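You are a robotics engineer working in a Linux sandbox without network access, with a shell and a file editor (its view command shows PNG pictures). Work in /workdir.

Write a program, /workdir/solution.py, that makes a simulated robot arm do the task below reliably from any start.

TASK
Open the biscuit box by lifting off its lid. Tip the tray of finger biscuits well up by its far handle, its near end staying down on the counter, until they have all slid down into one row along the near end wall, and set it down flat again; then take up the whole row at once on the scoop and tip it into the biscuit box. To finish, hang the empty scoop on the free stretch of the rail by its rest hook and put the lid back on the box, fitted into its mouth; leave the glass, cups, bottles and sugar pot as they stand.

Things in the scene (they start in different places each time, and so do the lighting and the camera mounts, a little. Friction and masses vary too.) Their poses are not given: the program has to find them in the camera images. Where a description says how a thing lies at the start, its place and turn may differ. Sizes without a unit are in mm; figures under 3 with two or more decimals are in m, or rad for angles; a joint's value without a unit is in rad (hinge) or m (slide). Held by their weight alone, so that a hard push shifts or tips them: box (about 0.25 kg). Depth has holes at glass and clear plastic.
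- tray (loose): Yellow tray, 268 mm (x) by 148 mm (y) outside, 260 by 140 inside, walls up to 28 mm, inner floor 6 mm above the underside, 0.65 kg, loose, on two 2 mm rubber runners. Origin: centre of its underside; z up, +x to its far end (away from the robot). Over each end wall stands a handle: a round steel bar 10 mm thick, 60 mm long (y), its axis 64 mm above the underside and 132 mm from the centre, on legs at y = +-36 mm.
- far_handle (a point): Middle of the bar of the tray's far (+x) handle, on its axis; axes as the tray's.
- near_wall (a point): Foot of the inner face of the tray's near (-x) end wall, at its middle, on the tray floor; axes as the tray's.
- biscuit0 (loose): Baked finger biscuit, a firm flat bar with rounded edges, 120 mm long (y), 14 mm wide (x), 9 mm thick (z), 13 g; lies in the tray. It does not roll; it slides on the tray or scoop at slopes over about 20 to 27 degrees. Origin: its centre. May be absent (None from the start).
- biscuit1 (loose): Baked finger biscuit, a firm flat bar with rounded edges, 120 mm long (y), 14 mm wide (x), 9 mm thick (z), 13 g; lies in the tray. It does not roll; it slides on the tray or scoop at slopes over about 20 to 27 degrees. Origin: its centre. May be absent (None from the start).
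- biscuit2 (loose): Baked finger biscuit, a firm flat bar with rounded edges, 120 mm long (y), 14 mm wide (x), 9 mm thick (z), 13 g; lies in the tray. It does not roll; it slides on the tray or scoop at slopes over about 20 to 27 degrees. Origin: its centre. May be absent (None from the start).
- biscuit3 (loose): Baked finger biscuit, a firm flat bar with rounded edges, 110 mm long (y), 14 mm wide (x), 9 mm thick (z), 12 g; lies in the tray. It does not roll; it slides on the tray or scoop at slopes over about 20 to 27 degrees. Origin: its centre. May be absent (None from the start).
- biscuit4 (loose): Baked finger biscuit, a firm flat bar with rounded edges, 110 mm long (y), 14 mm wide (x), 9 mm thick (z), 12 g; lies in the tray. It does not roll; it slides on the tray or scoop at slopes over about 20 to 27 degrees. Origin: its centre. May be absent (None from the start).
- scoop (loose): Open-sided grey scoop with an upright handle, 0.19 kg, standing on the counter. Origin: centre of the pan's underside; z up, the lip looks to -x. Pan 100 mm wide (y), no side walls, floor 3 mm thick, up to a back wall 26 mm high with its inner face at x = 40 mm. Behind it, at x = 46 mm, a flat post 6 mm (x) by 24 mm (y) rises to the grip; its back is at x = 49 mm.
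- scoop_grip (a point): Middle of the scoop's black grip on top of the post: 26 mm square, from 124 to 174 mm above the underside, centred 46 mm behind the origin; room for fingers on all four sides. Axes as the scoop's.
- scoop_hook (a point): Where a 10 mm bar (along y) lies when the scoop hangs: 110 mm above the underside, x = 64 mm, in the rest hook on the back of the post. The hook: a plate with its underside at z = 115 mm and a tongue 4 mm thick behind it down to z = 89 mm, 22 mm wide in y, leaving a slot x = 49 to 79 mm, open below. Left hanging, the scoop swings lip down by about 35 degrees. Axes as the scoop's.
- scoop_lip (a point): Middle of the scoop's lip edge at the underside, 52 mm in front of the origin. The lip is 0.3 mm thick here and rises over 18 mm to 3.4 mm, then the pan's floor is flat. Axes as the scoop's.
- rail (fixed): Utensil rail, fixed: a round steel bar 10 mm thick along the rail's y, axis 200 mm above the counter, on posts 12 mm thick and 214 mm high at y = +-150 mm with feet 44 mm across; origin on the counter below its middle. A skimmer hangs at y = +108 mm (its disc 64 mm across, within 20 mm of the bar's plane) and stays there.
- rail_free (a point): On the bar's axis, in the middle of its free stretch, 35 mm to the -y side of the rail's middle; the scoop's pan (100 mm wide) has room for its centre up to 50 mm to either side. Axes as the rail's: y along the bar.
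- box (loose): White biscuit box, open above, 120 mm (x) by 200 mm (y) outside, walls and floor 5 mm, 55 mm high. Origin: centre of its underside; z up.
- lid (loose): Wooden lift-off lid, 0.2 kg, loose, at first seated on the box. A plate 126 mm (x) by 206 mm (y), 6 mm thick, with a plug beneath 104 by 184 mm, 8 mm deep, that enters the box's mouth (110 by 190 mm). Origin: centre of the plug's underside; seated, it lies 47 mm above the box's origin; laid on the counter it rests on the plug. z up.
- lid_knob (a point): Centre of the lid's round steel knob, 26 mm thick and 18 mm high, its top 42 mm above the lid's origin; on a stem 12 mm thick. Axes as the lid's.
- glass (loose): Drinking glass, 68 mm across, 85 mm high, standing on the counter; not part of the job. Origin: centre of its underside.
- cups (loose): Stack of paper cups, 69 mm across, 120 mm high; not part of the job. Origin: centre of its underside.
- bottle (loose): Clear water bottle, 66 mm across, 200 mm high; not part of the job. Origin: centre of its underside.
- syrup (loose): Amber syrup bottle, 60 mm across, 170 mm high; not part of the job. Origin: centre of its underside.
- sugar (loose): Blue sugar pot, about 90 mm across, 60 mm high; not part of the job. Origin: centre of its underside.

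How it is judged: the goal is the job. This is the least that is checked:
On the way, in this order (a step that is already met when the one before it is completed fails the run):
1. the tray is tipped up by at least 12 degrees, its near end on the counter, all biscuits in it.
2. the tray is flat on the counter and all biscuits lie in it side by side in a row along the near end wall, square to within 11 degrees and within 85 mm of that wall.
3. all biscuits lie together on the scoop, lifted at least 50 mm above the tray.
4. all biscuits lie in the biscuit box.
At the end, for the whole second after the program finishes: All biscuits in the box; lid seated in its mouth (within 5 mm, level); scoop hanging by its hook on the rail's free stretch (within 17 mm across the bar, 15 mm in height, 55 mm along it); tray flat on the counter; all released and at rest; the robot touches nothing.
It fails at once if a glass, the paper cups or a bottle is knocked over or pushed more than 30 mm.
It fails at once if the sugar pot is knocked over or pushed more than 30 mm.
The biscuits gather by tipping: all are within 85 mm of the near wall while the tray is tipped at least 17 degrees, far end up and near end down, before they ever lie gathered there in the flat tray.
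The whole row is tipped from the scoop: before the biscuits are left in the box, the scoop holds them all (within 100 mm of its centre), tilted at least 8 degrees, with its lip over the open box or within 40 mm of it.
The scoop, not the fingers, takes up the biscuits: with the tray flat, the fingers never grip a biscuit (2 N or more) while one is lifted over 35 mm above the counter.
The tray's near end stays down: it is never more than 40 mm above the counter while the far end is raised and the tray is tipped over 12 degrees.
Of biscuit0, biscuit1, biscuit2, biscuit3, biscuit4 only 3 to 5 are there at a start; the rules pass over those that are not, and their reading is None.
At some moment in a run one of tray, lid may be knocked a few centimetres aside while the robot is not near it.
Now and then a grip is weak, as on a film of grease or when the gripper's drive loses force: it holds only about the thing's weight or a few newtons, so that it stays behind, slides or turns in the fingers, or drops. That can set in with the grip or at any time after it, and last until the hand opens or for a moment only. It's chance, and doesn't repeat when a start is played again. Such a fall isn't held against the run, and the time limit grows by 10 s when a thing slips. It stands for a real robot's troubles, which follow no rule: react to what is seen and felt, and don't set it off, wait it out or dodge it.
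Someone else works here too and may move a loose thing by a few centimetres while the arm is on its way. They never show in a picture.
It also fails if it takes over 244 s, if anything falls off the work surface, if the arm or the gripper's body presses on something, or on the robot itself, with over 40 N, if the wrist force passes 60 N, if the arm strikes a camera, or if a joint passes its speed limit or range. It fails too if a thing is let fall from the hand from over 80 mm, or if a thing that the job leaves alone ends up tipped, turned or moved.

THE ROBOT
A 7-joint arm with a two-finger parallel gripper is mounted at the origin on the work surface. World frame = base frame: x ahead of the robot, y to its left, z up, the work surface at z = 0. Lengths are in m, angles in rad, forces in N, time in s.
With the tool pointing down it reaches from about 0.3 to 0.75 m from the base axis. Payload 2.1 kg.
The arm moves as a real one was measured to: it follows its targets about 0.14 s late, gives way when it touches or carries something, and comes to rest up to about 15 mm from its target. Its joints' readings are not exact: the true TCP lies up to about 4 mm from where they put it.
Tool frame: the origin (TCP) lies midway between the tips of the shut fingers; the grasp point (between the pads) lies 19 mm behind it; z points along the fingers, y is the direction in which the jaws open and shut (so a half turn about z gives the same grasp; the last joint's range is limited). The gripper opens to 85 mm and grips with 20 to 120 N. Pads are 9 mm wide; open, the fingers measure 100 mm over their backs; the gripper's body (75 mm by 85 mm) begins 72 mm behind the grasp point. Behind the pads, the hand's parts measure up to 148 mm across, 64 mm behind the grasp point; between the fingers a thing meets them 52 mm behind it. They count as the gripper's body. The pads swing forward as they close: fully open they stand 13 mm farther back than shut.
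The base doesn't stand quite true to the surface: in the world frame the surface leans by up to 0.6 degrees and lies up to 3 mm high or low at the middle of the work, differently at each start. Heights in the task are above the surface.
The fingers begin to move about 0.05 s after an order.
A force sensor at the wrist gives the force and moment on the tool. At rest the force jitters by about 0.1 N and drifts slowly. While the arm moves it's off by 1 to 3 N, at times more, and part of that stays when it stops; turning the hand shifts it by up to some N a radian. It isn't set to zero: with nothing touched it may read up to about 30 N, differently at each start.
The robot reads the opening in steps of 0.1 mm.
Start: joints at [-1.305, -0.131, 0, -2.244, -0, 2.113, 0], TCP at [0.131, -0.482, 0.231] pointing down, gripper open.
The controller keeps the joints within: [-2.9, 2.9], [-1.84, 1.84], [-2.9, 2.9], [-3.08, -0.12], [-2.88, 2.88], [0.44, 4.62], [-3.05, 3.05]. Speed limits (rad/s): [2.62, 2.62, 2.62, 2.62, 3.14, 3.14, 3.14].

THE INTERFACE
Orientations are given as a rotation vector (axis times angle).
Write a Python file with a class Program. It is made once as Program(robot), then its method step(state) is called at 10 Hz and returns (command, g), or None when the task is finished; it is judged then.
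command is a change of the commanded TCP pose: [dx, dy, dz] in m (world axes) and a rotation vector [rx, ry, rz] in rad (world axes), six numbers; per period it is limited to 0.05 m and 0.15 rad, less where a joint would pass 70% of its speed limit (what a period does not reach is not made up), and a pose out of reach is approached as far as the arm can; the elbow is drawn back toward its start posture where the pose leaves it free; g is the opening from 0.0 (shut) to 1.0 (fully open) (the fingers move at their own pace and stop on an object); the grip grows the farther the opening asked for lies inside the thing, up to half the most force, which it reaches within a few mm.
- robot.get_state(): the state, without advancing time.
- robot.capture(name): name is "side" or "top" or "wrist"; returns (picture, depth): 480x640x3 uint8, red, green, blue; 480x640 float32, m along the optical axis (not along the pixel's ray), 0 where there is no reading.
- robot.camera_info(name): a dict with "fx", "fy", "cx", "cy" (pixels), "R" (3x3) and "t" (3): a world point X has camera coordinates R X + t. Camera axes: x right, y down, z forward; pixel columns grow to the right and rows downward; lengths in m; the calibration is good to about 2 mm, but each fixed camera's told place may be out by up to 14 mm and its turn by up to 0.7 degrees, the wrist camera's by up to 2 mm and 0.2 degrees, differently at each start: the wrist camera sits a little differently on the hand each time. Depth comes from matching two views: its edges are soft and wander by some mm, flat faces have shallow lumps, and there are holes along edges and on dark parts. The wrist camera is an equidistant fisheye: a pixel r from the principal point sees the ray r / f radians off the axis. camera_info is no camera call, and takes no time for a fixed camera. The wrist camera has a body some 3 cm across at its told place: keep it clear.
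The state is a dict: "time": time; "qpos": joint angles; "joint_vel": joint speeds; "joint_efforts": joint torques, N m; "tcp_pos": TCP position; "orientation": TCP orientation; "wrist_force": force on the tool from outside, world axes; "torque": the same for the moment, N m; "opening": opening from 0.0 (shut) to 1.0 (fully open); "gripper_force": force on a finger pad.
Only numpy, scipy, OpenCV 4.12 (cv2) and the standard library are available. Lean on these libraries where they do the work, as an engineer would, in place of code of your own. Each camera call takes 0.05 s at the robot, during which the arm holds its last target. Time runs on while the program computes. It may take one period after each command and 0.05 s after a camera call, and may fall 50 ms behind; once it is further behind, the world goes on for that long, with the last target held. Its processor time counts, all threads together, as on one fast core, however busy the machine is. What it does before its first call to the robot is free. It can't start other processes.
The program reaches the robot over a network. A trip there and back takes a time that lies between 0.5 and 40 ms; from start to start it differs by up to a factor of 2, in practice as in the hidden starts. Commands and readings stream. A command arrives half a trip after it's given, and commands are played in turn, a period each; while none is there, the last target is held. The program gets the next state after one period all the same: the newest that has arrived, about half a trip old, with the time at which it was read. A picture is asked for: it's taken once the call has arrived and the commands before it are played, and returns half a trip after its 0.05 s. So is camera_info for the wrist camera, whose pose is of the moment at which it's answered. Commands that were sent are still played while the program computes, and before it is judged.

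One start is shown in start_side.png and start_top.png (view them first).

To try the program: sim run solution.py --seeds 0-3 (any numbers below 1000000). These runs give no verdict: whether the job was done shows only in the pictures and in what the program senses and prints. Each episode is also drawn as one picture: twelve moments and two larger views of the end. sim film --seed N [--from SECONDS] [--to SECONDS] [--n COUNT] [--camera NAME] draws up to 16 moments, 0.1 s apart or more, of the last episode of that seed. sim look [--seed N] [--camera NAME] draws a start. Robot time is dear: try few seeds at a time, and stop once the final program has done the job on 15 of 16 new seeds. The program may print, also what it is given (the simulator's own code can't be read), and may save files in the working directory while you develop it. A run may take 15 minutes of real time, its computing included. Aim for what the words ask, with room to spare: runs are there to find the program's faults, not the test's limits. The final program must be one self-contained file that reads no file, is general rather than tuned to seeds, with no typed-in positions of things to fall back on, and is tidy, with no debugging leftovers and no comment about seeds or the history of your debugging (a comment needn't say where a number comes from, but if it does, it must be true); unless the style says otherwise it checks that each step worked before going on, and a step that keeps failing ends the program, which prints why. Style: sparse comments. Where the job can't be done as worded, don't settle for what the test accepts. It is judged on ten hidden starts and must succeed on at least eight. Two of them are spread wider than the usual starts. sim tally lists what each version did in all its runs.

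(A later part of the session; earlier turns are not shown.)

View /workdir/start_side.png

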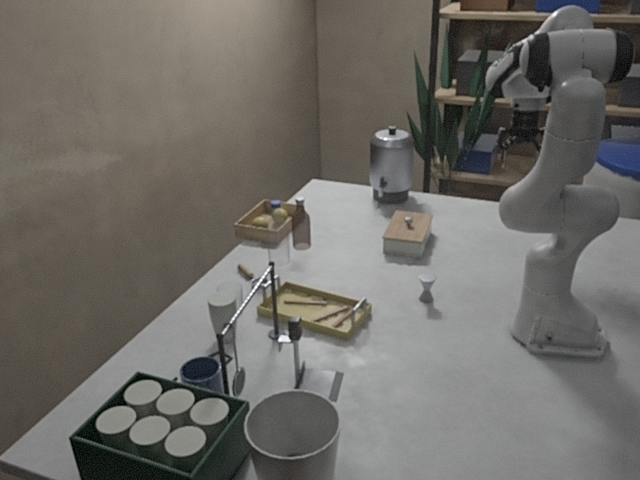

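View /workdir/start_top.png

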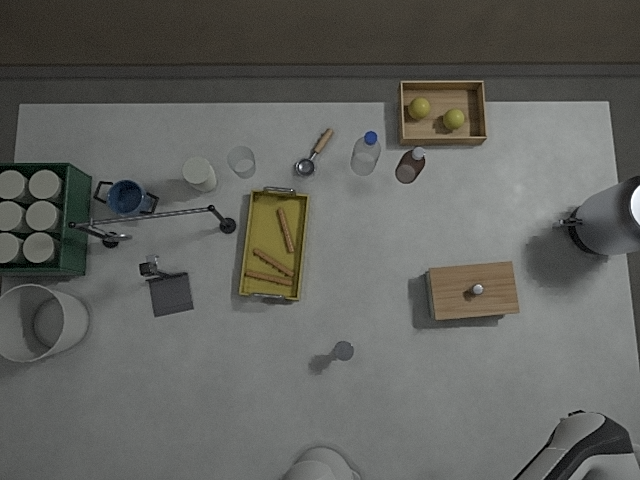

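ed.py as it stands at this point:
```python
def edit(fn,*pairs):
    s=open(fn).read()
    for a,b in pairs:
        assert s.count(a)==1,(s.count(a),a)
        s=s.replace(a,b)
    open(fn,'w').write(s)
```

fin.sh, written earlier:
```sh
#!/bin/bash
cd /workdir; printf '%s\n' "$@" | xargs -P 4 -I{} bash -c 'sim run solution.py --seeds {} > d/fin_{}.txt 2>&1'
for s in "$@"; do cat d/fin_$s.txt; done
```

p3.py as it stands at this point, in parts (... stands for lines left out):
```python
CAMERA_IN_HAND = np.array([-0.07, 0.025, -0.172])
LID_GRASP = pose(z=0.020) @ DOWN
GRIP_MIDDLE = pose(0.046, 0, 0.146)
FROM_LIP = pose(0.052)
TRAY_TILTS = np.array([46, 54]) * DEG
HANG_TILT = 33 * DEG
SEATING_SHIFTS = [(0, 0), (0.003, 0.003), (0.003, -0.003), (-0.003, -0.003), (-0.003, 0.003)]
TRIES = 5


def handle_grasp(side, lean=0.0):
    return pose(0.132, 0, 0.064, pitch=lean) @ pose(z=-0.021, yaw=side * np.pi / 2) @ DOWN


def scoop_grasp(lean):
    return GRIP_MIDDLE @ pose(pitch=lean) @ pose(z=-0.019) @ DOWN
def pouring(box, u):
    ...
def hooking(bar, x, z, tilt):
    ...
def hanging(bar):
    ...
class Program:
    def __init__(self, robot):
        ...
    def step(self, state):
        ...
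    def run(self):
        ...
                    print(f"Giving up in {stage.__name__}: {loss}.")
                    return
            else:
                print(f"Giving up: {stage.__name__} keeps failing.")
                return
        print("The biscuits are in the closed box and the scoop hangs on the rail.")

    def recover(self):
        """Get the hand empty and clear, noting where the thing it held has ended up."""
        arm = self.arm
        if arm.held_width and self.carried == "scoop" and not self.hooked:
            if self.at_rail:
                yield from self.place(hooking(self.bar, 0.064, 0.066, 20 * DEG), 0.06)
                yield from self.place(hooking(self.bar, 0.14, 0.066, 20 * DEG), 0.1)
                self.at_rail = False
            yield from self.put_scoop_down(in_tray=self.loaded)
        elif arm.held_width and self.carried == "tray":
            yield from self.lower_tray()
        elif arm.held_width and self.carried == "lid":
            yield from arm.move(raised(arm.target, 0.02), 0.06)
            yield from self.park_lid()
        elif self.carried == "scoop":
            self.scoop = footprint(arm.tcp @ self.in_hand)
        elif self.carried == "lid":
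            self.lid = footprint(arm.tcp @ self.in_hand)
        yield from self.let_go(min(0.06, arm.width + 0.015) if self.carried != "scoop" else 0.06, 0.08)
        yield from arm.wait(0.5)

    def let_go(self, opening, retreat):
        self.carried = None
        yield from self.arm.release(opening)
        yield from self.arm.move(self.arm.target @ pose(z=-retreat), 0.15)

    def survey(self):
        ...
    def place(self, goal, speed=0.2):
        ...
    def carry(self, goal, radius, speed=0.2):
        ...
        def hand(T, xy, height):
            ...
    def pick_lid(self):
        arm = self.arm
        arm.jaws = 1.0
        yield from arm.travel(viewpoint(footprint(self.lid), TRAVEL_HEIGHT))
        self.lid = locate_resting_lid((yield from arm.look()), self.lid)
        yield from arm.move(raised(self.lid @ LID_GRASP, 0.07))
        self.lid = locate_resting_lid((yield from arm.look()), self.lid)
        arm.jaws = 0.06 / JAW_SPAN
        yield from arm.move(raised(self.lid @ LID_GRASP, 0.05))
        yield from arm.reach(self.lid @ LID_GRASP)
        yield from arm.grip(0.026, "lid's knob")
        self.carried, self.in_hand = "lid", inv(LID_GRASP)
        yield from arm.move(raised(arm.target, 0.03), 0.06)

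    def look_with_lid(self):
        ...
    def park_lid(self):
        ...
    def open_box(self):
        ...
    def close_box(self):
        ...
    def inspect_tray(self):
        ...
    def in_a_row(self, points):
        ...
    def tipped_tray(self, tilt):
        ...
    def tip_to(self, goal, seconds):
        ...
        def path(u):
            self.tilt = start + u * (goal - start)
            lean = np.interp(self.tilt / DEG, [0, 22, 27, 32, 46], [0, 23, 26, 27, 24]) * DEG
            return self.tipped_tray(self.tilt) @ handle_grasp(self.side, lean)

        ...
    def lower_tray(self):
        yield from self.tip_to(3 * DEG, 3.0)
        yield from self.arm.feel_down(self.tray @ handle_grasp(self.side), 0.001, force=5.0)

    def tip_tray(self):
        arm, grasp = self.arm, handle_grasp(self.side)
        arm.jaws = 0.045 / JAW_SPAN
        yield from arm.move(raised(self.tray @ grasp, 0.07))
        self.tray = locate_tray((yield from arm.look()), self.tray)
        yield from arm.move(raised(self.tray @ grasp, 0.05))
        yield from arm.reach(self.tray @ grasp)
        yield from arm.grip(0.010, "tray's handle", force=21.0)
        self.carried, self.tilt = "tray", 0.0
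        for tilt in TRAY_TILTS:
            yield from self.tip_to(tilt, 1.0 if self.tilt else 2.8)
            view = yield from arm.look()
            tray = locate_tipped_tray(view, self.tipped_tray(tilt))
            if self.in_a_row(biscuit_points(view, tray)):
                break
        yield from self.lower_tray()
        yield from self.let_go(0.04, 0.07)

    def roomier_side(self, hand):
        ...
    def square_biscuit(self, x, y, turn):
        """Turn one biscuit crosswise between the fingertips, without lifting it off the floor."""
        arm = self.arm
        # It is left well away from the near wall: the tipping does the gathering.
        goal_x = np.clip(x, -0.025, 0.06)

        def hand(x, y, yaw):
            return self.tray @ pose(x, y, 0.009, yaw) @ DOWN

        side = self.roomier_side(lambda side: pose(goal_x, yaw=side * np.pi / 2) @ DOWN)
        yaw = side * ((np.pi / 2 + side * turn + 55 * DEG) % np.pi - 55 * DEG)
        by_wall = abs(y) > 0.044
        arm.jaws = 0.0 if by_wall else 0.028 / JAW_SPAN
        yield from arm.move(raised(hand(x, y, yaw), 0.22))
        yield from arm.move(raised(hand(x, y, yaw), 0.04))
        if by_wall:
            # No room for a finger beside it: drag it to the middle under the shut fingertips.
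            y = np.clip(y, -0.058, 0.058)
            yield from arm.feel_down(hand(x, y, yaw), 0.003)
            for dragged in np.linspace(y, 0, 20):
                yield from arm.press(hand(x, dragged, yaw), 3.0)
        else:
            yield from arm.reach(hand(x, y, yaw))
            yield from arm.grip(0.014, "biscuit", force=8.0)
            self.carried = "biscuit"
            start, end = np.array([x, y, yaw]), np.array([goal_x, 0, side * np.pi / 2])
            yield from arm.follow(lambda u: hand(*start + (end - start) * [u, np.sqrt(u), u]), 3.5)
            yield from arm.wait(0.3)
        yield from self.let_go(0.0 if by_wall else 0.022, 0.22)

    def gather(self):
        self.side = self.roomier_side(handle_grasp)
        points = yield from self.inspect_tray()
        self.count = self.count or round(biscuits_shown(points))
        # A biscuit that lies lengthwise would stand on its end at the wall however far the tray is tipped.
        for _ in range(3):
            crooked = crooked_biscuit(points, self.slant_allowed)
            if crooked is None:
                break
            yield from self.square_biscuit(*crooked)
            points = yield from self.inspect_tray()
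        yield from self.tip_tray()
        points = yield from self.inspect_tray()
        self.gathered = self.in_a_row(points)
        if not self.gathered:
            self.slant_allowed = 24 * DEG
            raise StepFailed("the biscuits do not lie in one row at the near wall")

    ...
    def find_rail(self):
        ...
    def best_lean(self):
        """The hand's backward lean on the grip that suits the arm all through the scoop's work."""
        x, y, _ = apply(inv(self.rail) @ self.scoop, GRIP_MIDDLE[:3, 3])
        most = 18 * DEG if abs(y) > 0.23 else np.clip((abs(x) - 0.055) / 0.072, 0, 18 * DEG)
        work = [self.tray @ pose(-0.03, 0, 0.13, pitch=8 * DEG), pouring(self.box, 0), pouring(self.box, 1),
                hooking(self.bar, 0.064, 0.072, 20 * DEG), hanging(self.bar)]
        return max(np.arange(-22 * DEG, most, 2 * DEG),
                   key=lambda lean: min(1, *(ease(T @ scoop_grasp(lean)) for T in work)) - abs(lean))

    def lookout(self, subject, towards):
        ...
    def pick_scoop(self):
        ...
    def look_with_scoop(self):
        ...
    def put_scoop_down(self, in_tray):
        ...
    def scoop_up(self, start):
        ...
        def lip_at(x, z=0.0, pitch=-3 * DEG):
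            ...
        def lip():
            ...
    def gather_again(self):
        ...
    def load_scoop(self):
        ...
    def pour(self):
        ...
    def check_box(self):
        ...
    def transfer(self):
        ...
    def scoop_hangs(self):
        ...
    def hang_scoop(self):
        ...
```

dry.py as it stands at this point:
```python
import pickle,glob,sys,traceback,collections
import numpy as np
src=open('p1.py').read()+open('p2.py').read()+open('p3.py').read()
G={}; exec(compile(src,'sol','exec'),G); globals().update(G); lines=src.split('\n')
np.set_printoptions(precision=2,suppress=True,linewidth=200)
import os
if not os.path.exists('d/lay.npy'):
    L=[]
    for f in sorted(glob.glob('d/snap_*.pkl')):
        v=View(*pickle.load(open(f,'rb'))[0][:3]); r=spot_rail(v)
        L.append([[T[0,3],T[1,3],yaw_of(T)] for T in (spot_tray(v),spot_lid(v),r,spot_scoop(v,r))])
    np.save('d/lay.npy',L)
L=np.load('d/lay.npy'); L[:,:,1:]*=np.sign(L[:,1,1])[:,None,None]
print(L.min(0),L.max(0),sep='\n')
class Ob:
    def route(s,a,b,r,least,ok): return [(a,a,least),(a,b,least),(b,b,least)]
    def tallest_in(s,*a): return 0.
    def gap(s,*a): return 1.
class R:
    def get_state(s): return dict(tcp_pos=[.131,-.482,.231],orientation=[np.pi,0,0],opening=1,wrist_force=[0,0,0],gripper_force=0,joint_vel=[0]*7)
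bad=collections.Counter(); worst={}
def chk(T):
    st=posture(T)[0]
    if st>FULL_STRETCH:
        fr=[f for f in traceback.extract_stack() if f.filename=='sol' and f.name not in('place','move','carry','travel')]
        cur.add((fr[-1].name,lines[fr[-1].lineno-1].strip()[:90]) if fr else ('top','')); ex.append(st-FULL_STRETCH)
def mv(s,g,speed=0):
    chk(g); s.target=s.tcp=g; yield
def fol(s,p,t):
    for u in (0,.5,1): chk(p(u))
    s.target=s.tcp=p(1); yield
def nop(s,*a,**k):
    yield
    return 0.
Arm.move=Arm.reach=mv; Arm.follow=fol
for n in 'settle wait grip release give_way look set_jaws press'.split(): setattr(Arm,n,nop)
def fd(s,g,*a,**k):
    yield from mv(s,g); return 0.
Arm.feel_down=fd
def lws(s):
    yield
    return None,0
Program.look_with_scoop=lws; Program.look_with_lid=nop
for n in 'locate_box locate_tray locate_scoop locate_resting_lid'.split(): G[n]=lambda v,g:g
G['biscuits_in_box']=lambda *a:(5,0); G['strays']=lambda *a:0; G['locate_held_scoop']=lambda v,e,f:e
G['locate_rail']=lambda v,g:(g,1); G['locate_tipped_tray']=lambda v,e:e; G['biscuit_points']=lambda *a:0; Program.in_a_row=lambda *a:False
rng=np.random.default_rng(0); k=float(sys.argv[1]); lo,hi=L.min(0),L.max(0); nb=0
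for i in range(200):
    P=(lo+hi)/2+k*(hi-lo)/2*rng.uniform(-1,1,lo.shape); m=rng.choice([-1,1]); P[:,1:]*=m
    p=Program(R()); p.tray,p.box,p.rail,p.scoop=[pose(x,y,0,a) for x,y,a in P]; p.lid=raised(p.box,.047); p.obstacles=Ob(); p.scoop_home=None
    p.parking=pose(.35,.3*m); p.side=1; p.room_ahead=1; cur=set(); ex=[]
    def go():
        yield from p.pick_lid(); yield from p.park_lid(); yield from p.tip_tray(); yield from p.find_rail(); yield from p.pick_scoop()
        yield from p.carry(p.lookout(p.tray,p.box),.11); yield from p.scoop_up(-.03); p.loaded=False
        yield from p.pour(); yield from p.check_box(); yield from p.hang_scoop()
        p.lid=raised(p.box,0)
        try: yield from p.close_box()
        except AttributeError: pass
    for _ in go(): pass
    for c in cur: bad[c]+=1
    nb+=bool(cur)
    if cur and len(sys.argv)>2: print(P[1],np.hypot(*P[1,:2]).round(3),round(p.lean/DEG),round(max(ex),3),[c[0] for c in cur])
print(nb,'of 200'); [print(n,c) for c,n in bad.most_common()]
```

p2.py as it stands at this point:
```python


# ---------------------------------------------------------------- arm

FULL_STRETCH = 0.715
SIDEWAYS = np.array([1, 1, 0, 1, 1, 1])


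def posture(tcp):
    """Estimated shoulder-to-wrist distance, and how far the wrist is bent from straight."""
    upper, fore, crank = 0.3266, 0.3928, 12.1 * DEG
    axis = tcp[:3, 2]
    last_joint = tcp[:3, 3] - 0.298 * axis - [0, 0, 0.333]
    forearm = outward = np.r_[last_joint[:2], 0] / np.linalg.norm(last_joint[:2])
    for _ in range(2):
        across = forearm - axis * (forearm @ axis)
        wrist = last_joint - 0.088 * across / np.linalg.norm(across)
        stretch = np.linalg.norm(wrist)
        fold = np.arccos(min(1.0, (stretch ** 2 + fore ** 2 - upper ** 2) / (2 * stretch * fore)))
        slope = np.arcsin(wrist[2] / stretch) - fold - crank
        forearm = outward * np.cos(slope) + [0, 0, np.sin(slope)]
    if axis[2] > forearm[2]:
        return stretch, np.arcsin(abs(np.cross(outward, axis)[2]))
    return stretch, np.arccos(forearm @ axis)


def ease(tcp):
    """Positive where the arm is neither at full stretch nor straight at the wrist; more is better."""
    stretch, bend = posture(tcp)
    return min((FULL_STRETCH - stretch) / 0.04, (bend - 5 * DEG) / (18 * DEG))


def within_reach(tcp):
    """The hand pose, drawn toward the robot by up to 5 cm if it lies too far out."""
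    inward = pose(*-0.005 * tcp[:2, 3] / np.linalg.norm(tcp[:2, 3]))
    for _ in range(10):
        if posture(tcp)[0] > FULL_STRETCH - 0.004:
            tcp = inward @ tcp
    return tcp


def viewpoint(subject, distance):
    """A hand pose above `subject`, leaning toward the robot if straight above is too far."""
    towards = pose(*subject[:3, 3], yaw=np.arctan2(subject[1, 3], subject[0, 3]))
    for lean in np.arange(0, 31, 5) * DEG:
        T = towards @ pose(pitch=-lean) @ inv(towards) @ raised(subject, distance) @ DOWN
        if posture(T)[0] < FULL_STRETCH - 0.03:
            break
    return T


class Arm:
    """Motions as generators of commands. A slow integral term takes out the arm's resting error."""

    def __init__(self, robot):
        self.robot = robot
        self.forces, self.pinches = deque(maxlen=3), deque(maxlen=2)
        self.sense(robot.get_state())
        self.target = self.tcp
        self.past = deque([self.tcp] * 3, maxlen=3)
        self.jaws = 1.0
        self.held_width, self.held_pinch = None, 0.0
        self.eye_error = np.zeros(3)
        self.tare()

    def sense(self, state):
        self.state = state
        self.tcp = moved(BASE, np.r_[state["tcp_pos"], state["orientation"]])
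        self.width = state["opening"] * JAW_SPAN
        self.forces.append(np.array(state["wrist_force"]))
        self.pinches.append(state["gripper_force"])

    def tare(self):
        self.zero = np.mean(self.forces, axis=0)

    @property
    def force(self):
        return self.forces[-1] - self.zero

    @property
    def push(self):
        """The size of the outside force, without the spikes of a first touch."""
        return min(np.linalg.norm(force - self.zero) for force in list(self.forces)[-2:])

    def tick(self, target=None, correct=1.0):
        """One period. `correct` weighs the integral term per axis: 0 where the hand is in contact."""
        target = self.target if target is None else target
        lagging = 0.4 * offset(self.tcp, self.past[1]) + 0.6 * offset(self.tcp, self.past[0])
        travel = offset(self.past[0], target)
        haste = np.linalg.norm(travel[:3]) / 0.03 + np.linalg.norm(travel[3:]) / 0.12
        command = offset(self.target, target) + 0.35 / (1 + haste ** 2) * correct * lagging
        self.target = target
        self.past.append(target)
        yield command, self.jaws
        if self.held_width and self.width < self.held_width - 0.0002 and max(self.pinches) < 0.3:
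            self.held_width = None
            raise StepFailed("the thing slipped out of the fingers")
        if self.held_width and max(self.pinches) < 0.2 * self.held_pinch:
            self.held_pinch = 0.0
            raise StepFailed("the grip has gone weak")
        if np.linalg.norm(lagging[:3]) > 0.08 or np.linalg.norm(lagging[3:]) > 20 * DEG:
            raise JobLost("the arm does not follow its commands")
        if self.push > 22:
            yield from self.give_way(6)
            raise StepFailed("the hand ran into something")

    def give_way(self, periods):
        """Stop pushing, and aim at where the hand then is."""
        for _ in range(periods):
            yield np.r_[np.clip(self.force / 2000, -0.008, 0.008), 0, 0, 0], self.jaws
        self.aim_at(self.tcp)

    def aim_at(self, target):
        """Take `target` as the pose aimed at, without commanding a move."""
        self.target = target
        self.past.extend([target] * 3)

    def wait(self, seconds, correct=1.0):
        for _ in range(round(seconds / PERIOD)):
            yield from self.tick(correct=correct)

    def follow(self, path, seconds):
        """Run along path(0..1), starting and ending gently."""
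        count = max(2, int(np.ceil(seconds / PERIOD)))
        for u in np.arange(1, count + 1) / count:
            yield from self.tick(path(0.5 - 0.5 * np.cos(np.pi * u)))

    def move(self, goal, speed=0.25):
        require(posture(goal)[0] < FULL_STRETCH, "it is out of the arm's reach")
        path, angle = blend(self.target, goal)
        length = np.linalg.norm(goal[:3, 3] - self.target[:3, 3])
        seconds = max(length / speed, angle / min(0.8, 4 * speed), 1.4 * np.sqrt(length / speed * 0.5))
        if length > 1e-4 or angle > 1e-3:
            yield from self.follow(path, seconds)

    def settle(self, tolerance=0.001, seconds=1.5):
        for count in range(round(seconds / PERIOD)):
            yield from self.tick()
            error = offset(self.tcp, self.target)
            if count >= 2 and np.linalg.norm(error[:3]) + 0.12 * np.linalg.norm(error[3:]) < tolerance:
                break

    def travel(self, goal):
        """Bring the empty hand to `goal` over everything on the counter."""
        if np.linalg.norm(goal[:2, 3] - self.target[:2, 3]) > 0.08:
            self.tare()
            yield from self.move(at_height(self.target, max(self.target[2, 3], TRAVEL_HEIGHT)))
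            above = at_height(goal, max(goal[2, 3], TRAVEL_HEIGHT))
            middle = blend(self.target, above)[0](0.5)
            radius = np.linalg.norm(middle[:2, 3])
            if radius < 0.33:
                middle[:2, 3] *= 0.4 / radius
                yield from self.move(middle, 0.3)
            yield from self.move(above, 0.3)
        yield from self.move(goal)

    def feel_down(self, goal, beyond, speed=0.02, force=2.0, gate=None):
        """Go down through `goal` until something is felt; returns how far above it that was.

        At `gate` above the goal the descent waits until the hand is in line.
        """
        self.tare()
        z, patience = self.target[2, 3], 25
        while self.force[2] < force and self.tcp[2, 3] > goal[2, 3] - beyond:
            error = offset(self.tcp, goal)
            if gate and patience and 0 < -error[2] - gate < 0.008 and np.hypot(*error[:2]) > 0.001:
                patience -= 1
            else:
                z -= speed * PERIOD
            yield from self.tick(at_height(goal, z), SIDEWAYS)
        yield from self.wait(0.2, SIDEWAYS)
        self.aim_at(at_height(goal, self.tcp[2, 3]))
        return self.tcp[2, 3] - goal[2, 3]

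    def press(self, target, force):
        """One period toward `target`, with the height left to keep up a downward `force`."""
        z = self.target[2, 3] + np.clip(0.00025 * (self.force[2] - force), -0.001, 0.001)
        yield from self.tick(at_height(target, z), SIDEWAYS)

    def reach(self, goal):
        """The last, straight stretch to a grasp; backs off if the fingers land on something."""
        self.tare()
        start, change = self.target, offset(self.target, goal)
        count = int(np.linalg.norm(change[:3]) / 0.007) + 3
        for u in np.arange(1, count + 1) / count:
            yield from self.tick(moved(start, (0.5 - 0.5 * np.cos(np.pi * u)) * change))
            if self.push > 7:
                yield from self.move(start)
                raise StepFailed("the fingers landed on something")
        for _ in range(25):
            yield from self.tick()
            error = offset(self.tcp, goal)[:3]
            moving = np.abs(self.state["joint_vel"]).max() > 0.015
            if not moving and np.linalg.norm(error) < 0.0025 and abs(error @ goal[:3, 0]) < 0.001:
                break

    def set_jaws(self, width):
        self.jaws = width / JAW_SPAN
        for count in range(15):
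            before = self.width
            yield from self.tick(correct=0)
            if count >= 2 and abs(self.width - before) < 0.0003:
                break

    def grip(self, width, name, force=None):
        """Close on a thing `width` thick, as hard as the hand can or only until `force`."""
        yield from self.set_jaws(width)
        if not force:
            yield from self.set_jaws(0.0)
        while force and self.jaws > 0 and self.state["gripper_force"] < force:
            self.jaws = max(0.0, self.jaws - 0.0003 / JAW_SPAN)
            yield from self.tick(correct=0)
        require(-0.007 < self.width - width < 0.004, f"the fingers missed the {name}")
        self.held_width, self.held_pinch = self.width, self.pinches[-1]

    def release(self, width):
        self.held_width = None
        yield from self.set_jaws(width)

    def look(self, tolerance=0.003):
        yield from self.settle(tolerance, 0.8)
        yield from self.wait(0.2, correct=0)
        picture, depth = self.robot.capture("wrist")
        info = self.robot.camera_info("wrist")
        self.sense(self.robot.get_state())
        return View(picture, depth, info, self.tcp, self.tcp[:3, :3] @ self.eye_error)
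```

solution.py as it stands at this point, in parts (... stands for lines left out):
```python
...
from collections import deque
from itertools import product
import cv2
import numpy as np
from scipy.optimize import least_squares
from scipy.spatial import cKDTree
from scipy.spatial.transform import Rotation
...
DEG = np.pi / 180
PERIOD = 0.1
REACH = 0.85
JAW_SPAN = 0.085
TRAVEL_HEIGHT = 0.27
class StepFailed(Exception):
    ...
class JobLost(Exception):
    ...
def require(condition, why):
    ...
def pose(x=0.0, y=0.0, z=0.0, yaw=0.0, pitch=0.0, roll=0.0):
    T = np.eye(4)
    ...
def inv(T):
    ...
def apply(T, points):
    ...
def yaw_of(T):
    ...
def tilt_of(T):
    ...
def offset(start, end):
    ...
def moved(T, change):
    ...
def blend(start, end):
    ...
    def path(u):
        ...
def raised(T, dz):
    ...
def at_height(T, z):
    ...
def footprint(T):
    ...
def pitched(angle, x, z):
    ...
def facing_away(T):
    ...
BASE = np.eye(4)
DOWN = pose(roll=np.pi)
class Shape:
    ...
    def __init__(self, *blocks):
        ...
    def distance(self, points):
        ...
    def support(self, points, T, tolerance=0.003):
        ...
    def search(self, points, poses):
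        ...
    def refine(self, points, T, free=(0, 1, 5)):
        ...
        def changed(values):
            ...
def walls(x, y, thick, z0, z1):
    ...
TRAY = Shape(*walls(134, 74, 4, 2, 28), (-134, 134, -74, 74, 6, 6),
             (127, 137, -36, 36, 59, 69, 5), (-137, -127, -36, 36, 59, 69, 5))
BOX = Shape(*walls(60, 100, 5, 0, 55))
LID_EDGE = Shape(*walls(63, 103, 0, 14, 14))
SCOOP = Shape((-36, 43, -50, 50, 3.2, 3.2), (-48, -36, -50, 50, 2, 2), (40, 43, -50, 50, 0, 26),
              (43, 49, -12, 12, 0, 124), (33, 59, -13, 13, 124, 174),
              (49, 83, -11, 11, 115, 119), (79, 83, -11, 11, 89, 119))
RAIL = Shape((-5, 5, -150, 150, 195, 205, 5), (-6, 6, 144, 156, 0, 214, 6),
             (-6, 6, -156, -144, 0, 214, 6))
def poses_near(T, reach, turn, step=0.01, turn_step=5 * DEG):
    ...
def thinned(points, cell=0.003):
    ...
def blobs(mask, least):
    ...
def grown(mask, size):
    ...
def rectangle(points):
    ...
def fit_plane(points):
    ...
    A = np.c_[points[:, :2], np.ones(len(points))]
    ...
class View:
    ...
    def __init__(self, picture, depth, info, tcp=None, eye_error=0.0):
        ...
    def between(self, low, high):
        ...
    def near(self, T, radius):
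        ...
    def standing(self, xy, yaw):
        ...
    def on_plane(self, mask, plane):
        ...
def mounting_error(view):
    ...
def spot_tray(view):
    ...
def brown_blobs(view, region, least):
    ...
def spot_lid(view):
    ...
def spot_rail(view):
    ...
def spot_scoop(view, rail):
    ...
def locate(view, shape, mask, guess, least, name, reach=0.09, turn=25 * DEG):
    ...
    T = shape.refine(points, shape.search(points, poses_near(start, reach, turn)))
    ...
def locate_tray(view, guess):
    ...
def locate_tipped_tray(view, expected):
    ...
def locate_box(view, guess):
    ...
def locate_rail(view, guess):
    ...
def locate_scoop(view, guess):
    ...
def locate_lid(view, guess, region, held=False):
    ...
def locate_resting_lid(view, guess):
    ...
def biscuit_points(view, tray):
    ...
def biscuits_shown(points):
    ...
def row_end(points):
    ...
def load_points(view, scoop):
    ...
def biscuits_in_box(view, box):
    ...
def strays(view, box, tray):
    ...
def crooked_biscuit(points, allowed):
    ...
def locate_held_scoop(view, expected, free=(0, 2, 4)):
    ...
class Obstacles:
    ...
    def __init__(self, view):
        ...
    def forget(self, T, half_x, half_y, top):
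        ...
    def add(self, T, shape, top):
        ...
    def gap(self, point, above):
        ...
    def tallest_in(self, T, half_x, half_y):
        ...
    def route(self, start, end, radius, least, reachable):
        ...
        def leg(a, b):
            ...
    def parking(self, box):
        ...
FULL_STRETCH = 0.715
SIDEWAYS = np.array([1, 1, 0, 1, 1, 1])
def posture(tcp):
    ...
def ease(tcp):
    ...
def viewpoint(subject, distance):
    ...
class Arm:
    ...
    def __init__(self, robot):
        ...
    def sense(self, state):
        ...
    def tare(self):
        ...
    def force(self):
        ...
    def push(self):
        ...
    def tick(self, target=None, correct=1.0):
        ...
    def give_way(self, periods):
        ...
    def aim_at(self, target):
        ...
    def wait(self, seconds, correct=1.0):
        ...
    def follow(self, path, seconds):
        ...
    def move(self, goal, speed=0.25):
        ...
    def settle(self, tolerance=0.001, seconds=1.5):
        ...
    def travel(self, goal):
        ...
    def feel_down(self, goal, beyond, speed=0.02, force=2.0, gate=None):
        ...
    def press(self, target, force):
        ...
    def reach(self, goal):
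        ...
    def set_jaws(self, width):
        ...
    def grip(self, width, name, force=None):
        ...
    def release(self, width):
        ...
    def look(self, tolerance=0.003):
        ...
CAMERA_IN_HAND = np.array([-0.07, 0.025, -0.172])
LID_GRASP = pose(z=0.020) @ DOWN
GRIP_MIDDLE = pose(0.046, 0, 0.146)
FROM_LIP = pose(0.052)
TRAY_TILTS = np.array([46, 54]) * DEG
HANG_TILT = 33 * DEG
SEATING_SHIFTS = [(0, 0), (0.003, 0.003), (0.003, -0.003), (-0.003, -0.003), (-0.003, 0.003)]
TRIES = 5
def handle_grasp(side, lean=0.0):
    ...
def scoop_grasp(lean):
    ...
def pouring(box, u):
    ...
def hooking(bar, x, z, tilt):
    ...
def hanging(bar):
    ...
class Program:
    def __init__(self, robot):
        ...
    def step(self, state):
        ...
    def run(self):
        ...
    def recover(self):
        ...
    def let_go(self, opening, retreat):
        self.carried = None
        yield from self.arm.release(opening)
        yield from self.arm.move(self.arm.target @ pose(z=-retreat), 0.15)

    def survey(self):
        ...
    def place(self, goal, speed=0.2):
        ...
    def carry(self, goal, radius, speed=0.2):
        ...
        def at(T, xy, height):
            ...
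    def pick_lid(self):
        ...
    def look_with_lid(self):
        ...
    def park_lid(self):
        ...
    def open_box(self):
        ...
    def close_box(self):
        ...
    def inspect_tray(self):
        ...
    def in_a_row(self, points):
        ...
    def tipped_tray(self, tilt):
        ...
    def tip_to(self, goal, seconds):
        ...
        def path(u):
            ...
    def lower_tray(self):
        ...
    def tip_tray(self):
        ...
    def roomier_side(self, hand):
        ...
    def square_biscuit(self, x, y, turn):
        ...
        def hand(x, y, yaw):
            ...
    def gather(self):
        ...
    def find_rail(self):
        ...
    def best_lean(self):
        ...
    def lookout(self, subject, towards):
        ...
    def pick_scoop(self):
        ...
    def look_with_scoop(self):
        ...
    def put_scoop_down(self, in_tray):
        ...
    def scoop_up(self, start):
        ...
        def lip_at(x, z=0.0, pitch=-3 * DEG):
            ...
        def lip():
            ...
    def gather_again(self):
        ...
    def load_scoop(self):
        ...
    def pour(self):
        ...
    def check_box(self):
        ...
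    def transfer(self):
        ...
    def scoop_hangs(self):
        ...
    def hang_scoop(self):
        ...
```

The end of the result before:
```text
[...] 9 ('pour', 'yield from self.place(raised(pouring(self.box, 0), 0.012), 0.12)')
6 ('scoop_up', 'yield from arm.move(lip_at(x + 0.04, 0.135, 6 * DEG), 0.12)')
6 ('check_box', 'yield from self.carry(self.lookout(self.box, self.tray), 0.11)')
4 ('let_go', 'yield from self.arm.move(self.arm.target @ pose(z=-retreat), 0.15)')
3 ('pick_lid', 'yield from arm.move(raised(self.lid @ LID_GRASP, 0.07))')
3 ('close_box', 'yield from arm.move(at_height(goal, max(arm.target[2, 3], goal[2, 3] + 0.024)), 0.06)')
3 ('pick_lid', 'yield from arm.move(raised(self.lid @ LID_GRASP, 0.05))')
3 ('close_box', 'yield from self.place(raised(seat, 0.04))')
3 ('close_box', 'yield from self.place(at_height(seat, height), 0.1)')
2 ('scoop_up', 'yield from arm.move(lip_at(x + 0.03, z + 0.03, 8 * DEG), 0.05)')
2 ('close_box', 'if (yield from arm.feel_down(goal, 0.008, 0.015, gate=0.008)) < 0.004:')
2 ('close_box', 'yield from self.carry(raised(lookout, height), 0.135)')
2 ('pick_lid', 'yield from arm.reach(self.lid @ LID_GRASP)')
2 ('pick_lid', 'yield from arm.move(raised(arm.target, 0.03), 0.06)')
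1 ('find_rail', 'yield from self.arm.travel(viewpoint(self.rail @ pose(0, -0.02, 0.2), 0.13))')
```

```bash
cd /workdir && python3 - <<'E'
from ed import edit
edit('p2.py',('''            break
    return T
''','''            break
    return within_reach(T)
'''))
edit('p3.py',
('''work = [self.tray @ pose(-0.03, 0, 0.13, pitch=8 * DEG), pouring(self.box, 0), pouring(self.box, 1),
                hooking(self.bar, 0.064, 0.072, 20 * DEG), hanging(self.bar)]''',
'''work = [self.tray @ pose(0.02, 0, 0.11), self.tray @ pose(-0.035, 0, 0.14, pitch=6 * DEG),
                pouring(self.box, 0), pouring(self.box, 1),
                hooking(self.bar, 0.064, 0.072, 20 * DEG), hanging(self.bar)]'''),
('yield from self.arm.move(self.arm.target @ pose(z=-retreat), 0.15)','yield from self.arm.move(within_reach(self.arm.target @ pose(z=-retreat)), 0.15)'))
E
sed -i 's/p.scoop_up(-.03)/p.scoop_up(-.03)/; s/^def fd(/def pr(s,t,f):\n    s.target=s.tcp=t; yield\nArm.press=pr\ndef fd(/' dry.py
python3 dry.py 1.0 v| tail -n +9; python3 dry.py 1.4 v | tail -n +9 | grep -v "^[0-9]* (" | cut -c1-80; cat p1.py p2.py p3.py > solution.py; ./fin.sh 104 105 106 107
```

```text
0 of 200
[0.66 0.41 0.21] 0.781 -22 0.008 ['pour', 'pour', 'pour', 'check_box']
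[0.68 0.43 0.01] 0.8 -22 0.025 ['pick_lid', 'pour', 'pick_lid', 'pour', 'pour', 
[ 0.68 -0.47 -0.02] 0.831 -22 0.055 ['pick_lid', 'close_box', 'pour', 'pick_lid'
[ 0.66  0.41 -0.1 ] 0.778 -22 0.003 ['pour', 'pour', 'pour']
[0.66 0.47 0.18] 0.806 -22 0.032 ['pick_lid', 'close_box', 'pour', 'pick_lid', '
[0.64 0.47 0.1 ] 0.793 -22 0.018 ['pour', 'pour', 'pour', 'check_box']
[ 0.58 -0.27 -0.1 ] 0.636 -2 0.002 ['find_rail']
[ 0.68  0.39 -0.1 ] 0.787 -22 0.011 ['pour', 'pour', 'pour', 'check_box']
[ 0.63 -0.47  0.17] 0.786 -22 0.009 ['pour', 'pour', 'pour']
[ 0.65  0.43 -0.17] 0.78 -22 0.004 ['pour', 'pour', 'pour']
10 of 200
seed 104: ran (91.3 s, 2.77 s of it while the program computed)
  peaks (forces smoothed over 0.04 s; joint_speed as a share of its limit): {'wrist_N': 5.94, 'joint_speed': 0.6}; upsets: ['tray knocked at 25.2 s']
  printed:
    open_box, try 1: the grip has gone weak
    open_box, try 2: the thing slipped out of the fingers
    open_box, try 3: the grip has gone weak
    open_box, try 4: the thing slipped out of the fingers
    gather, try 1: it is out of the arm's reach
    gather, try 2: it is out of the arm's reach
    gather, try 3: it is out of the arm's reach
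    gather, try 4: it is out of the arm's reach
    gather, try 5: it is out of the arm's reach
    Giving up: gather keeps failing.
seed 104 drawn, picture: /workdir/pics/film_81_104.png
1 run
seed 105: ran (121.73 s, 4.29 s of it while the program computed)
  peaks (forces smoothed over 0.04 s; joint_speed as a share of its limit): {'wrist_N': 7.92, 'joint_speed': 0.55}; upsets: ['tray knocked at 37.6 s']
  printed:
    The biscuits are in the closed box and the scoop hangs on the rail.
seed 105 drawn, picture: /workdir/pics/film_80_105.png
1 run
seed 106: ran (145.41 s, 4.77 s of it while the program computed)
  peaks (forces smoothed over 0.04 s; joint_speed as a share of its limit): {'wrist_N': 7.63, 'joint_speed': 0.6}; upsets: ['tray knocked at 39.2 s']
  printed:
    gather, try 1: the biscuits do not lie in one row at the near wall
    The biscuits are in the closed box and the scoop hangs on the rail.
seed 106 drawn, picture: /workdir/pics/film_82_106.png
1 run
seed 107: ran (125.67 s, 4.39 s of it while the program computed)
  peaks (forces smoothed over 0.04 s; joint_speed as a share of its limit): {'wrist_N': 7.43, 'joint_speed': 0.63}; upsets: ['tray knocked at 44.5 s']
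  printed:
    The biscuits are in the closed box and the scoop hangs on the rail.
seed 107 drawn, picture: /workdir/pics/film_79_107.png
1 run
```

View /workdir/pics/film_81_104.png

```bash
cd /workdir && sim film --seed 104 --from 9 --to 50 --n 16 --camera wrist
```

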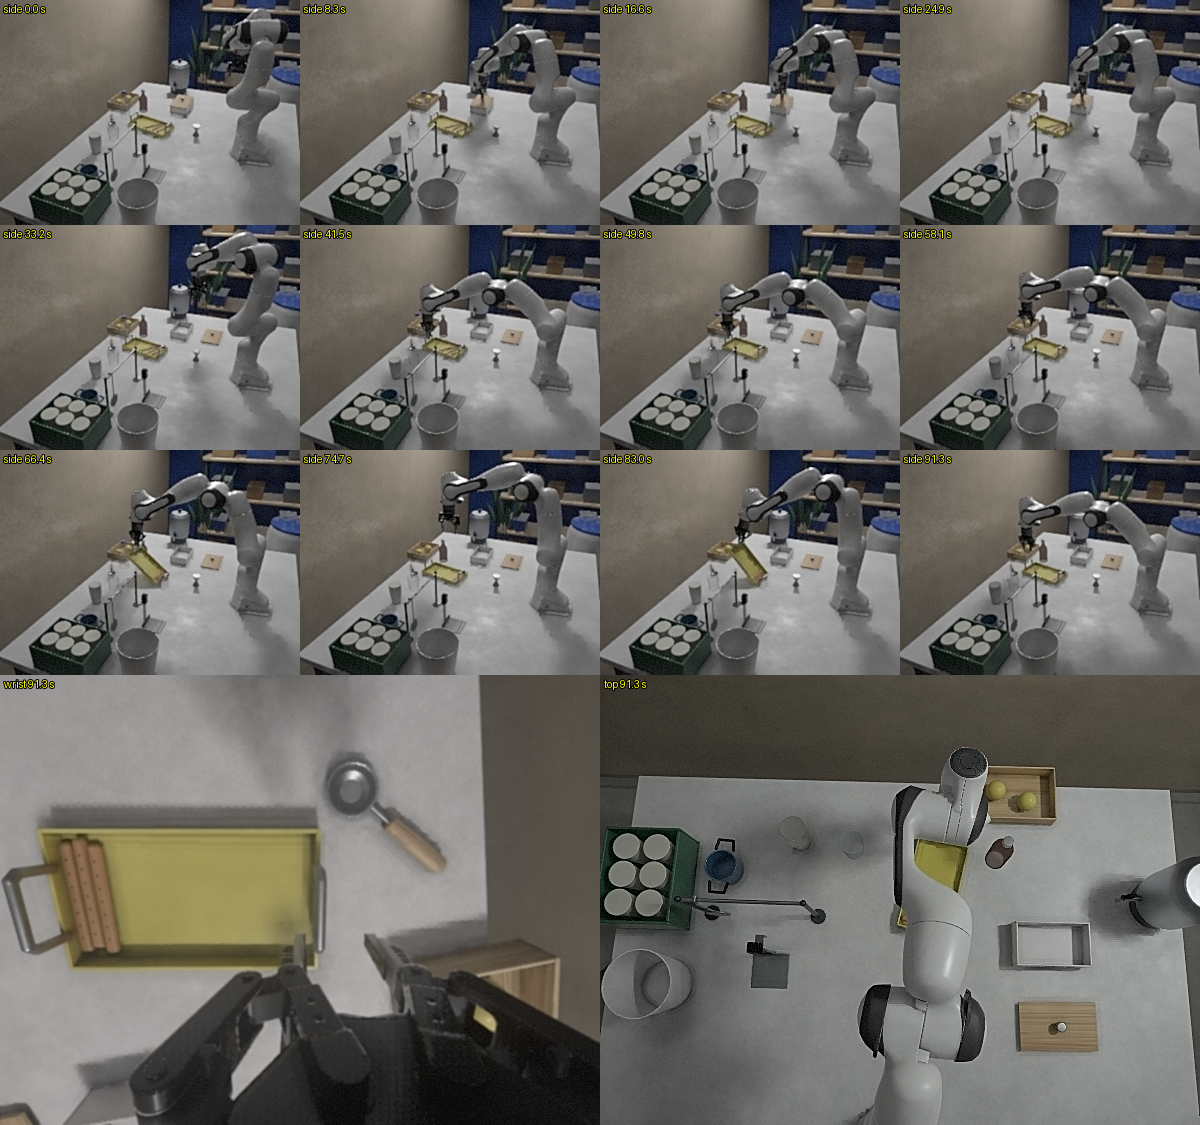

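```text
picture: /workdir/pics/part_5_104.png
```

```bash
cd /workdir && python3 - <<'E'
from ed import edit
edit('p2.py',
('by up to 5 cm if','by up to 10 cm if'),('for _ in range(10):\n        if posture','for _ in range(20):\n        if posture'),
('''            yield from self.move(at_height(self.target, max(self.target[2, 3], TRAVEL_HEIGHT)))
            above = at_height(goal, max(goal[2, 3], TRAVEL_HEIGHT))
''','''            start, above = (within_reach(at_height(T, max(T[2, 3], TRAVEL_HEIGHT))) for T in (self.target, goal))
            yield from self.move(start)
'''))
edit('p3.py',
('def handle_grasp(side, lean=0.0):','def handle_grasp(side, lean):'),
('self.side = self.roomier_side(handle_grasp)','self.side = self.roomier_side(lambda side: handle_grasp(side, 0))'),
('''            lean = np.interp(self.tilt / DEG, [0, 22, 27, 32, 46], [0, 23, 26, 27, 24]) * DEG
''','''            lean = np.interp(self.tilt / DEG, [0, 22, 27, 32, 46], [self.flat_lean / DEG, 23, 26, 27, 24]) * DEG
'''),
('self.tray @ handle_grasp(self.side), 0.001','self.tray @ handle_grasp(self.side, self.flat_lean), 0.001'),
('''        arm, grasp = self.arm, handle_grasp(self.side)
''','''        arm = self.arm
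        for self.flat_lean in np.arange(0, -21, -4) * DEG:
            grasp = handle_grasp(self.side, self.flat_lean)
            if posture(raised(self.tray @ grasp, 0.07))[0] < FULL_STRETCH - 0.012:
                break
'''),
('''        yield from arm.move(raised(hand(x, y, yaw), 0.22))''','''        yield from arm.move(within_reach(raised(hand(x, y, yaw), 0.22)))'''))
s=open('p3.py').read()
a=s.index('    def recover'); b=s.index('    def let_go')
s=s[:a]+'''    def set_down(self):
        """Put down whatever is still in the hand."""
        if self.carried == "scoop" and not self.hooked:
            if self.at_rail:
                yield from self.place(hooking(self.bar, 0.064, 0.066, 20 * DEG), 0.06)
                yield from self.place(hooking(self.bar, 0.14, 0.066, 20 * DEG), 0.1)
                self.at_rail = False
            yield from self.put_scoop_down(in_tray=self.loaded)
        elif self.carried == "tray":
            yield from self.lower_tray()
        elif self.carried == "lid":
            yield from self.arm.move(raised(self.arm.target, 0.02), 0.06)
            yield from self.park_lid()

    def recover(self):
        """Get the hand empty and clear, noting where the thing it held has ended up."""
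        arm = self.arm
        try:
            if arm.held_width:
                yield from self.set_down()
        except StepFailed as failure:
            if arm.held_width:
                raise
            print(f"On the way down, {failure}.")
        if self.carried == "scoop":
            self.scoop = footprint(arm.tcp @ self.in_hand)
        elif self.carried == "lid":
            self.lid = footprint(arm.tcp @ self.in_hand)
        yield from self.let_go(min(0.06, arm.width + 0.015) if self.carried != "scoop" else 0.06, 0.08)
        yield from arm.wait(0.5)

'''+s[b:]
open('p3.py','w').write(s)
edit('dry.py',('p.side=1; p.room_ahead=1;','p.side=rng.choice([-1,1]); p.room_ahead=1; a=rng.uniform(-1.6,1.6); p.tray=pose(.07*np.cos(a),.07*np.sin(a))@p.tray;'),
('yield from p.tip_tray(); ','yield from insp(p); yield from p.square_biscuit(rng.uniform(-.06,.06),0,1.5); yield from insp(p); yield from p.tip_tray(); yield from insp(p); '),
('rng=np.random','def insp(p):\n    try: yield from p.inspect_tray()\n    except AttributeError: pass\nrng=np.random'),
("print(P[1],","print(p.tray[:2,3],P[2],P[1],"))
E
python3 dry.py 1.0 v| tail -n +9| cut -c1-150; python3 dry.py 1.3 v | tail -n +9 | cut -c1-150
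```

```bash
cd /workdir && sim film --seed 106 --from 20 --to 68 --n 16 --camera wrist
```

```text
0 of 200
[0.62 0.21] [ 0.5  -0.2   0.16] [0.63 0.47 0.24] 0.786 -22 0.012 ['pour', 'pour', 'pour']
[0.6 0. ] [ 0.6  -0.44 -0.06] [ 0.65  0.43 -0.14] 0.776 -22 0.0 ['pour']
[ 0.61 -0.03] [ 0.55 -0.35  0.02] [0.65 0.43 0.24] 0.783 -22 0.01 ['pour', 'pour', 'pour']
[ 0.64 -0.21] [ 0.52 -0.35 -0.02] [0.64 0.45 0.2 ] 0.783 -22 0.01 ['pour', 'pour', 'pour']
[0.67 0.07] [ 0.58 -0.2   0.07] [ 0.65  0.44 -0.03] 0.787 -22 0.011 ['pour', 'pour', 'pour']
[ 0.54 -0.15] [0.63 0.37 0.13] [ 0.66 -0.47 -0.07] 0.81 -22 0.034 ['pick_lid', 'close_box', 'pour', 'close_box', 'close_box', 'pick_lid', 'close_box',
[0.57 0.03] [ 0.64 -0.24 -0.05] [ 0.67  0.41 -0.17] 0.784 -22 0.007 ['pour', 'pour', 'pour']
[0.6  0.06] [ 0.49 -0.37 -0.18] [ 0.64  0.44 -0.04] 0.776 -22 0.001 ['pour']
[0.62 0.16] [0.62 0.37 0.09] [ 0.66 -0.42 -0.12] 0.784 -22 0.01 ['pour', 'pour', 'pour']
[ 0.67 -0.12] [ 0.6  -0.46 -0.06] [0.65 0.43 0.13] 0.777 -22 0.003 ['pour', 'pour', 'pour']
[0.65 0.09] [0.49 0.3  0.06] [ 0.67 -0.46  0.06] 0.809 -22 0.032 ['pick_lid', 'close_box', 'pour', 'close_box', 'close_box', 'pick_lid', 'close_box', 
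11 of 200
11 ('pour', 'yield from self.place(raised(pouring(self.box, 0), 0.012), 0.12)')
9 ('pour', 'yield from arm.follow(lambda u: pouring(self.box, u) @ inv(self.in_hand), 3.5)')
9 ('pour', 'yield from self.place(pouring(self.box, 0))')
2 ('pick_lid', 'yield from arm.move(raised(self.lid @ LID_GRASP, 0.05))')
2 ('close_box', 'yield from arm.move(at_height(goal, max(arm.target[2, 3], goal[2, 3] + 0.024)), 0.06)')
2 ('close_box', 'if (yield from arm.feel_down(goal, 0.008, 0.015, gate=0.008)) < 0.004:')
2 ('close_box', 'yield from self.place(raised(seat, 0.04))')
2 ('pick_lid', 'yield from arm.move(raised(arm.target, 0.03), 0.06)')
2 ('close_box', 'yield from self.place(at_height(seat, height), 0.1)')
2 ('pick_lid', 'yield from arm.reach(self.lid @ LID_GRASP)')
2 ('pick_lid', 'yield from arm.move(raised(self.lid @ LID_GRASP, 0.07))')
```

```text
picture: /workdir/pics/part_6_106.png
```

View /workdir/pics/part_6_106.png

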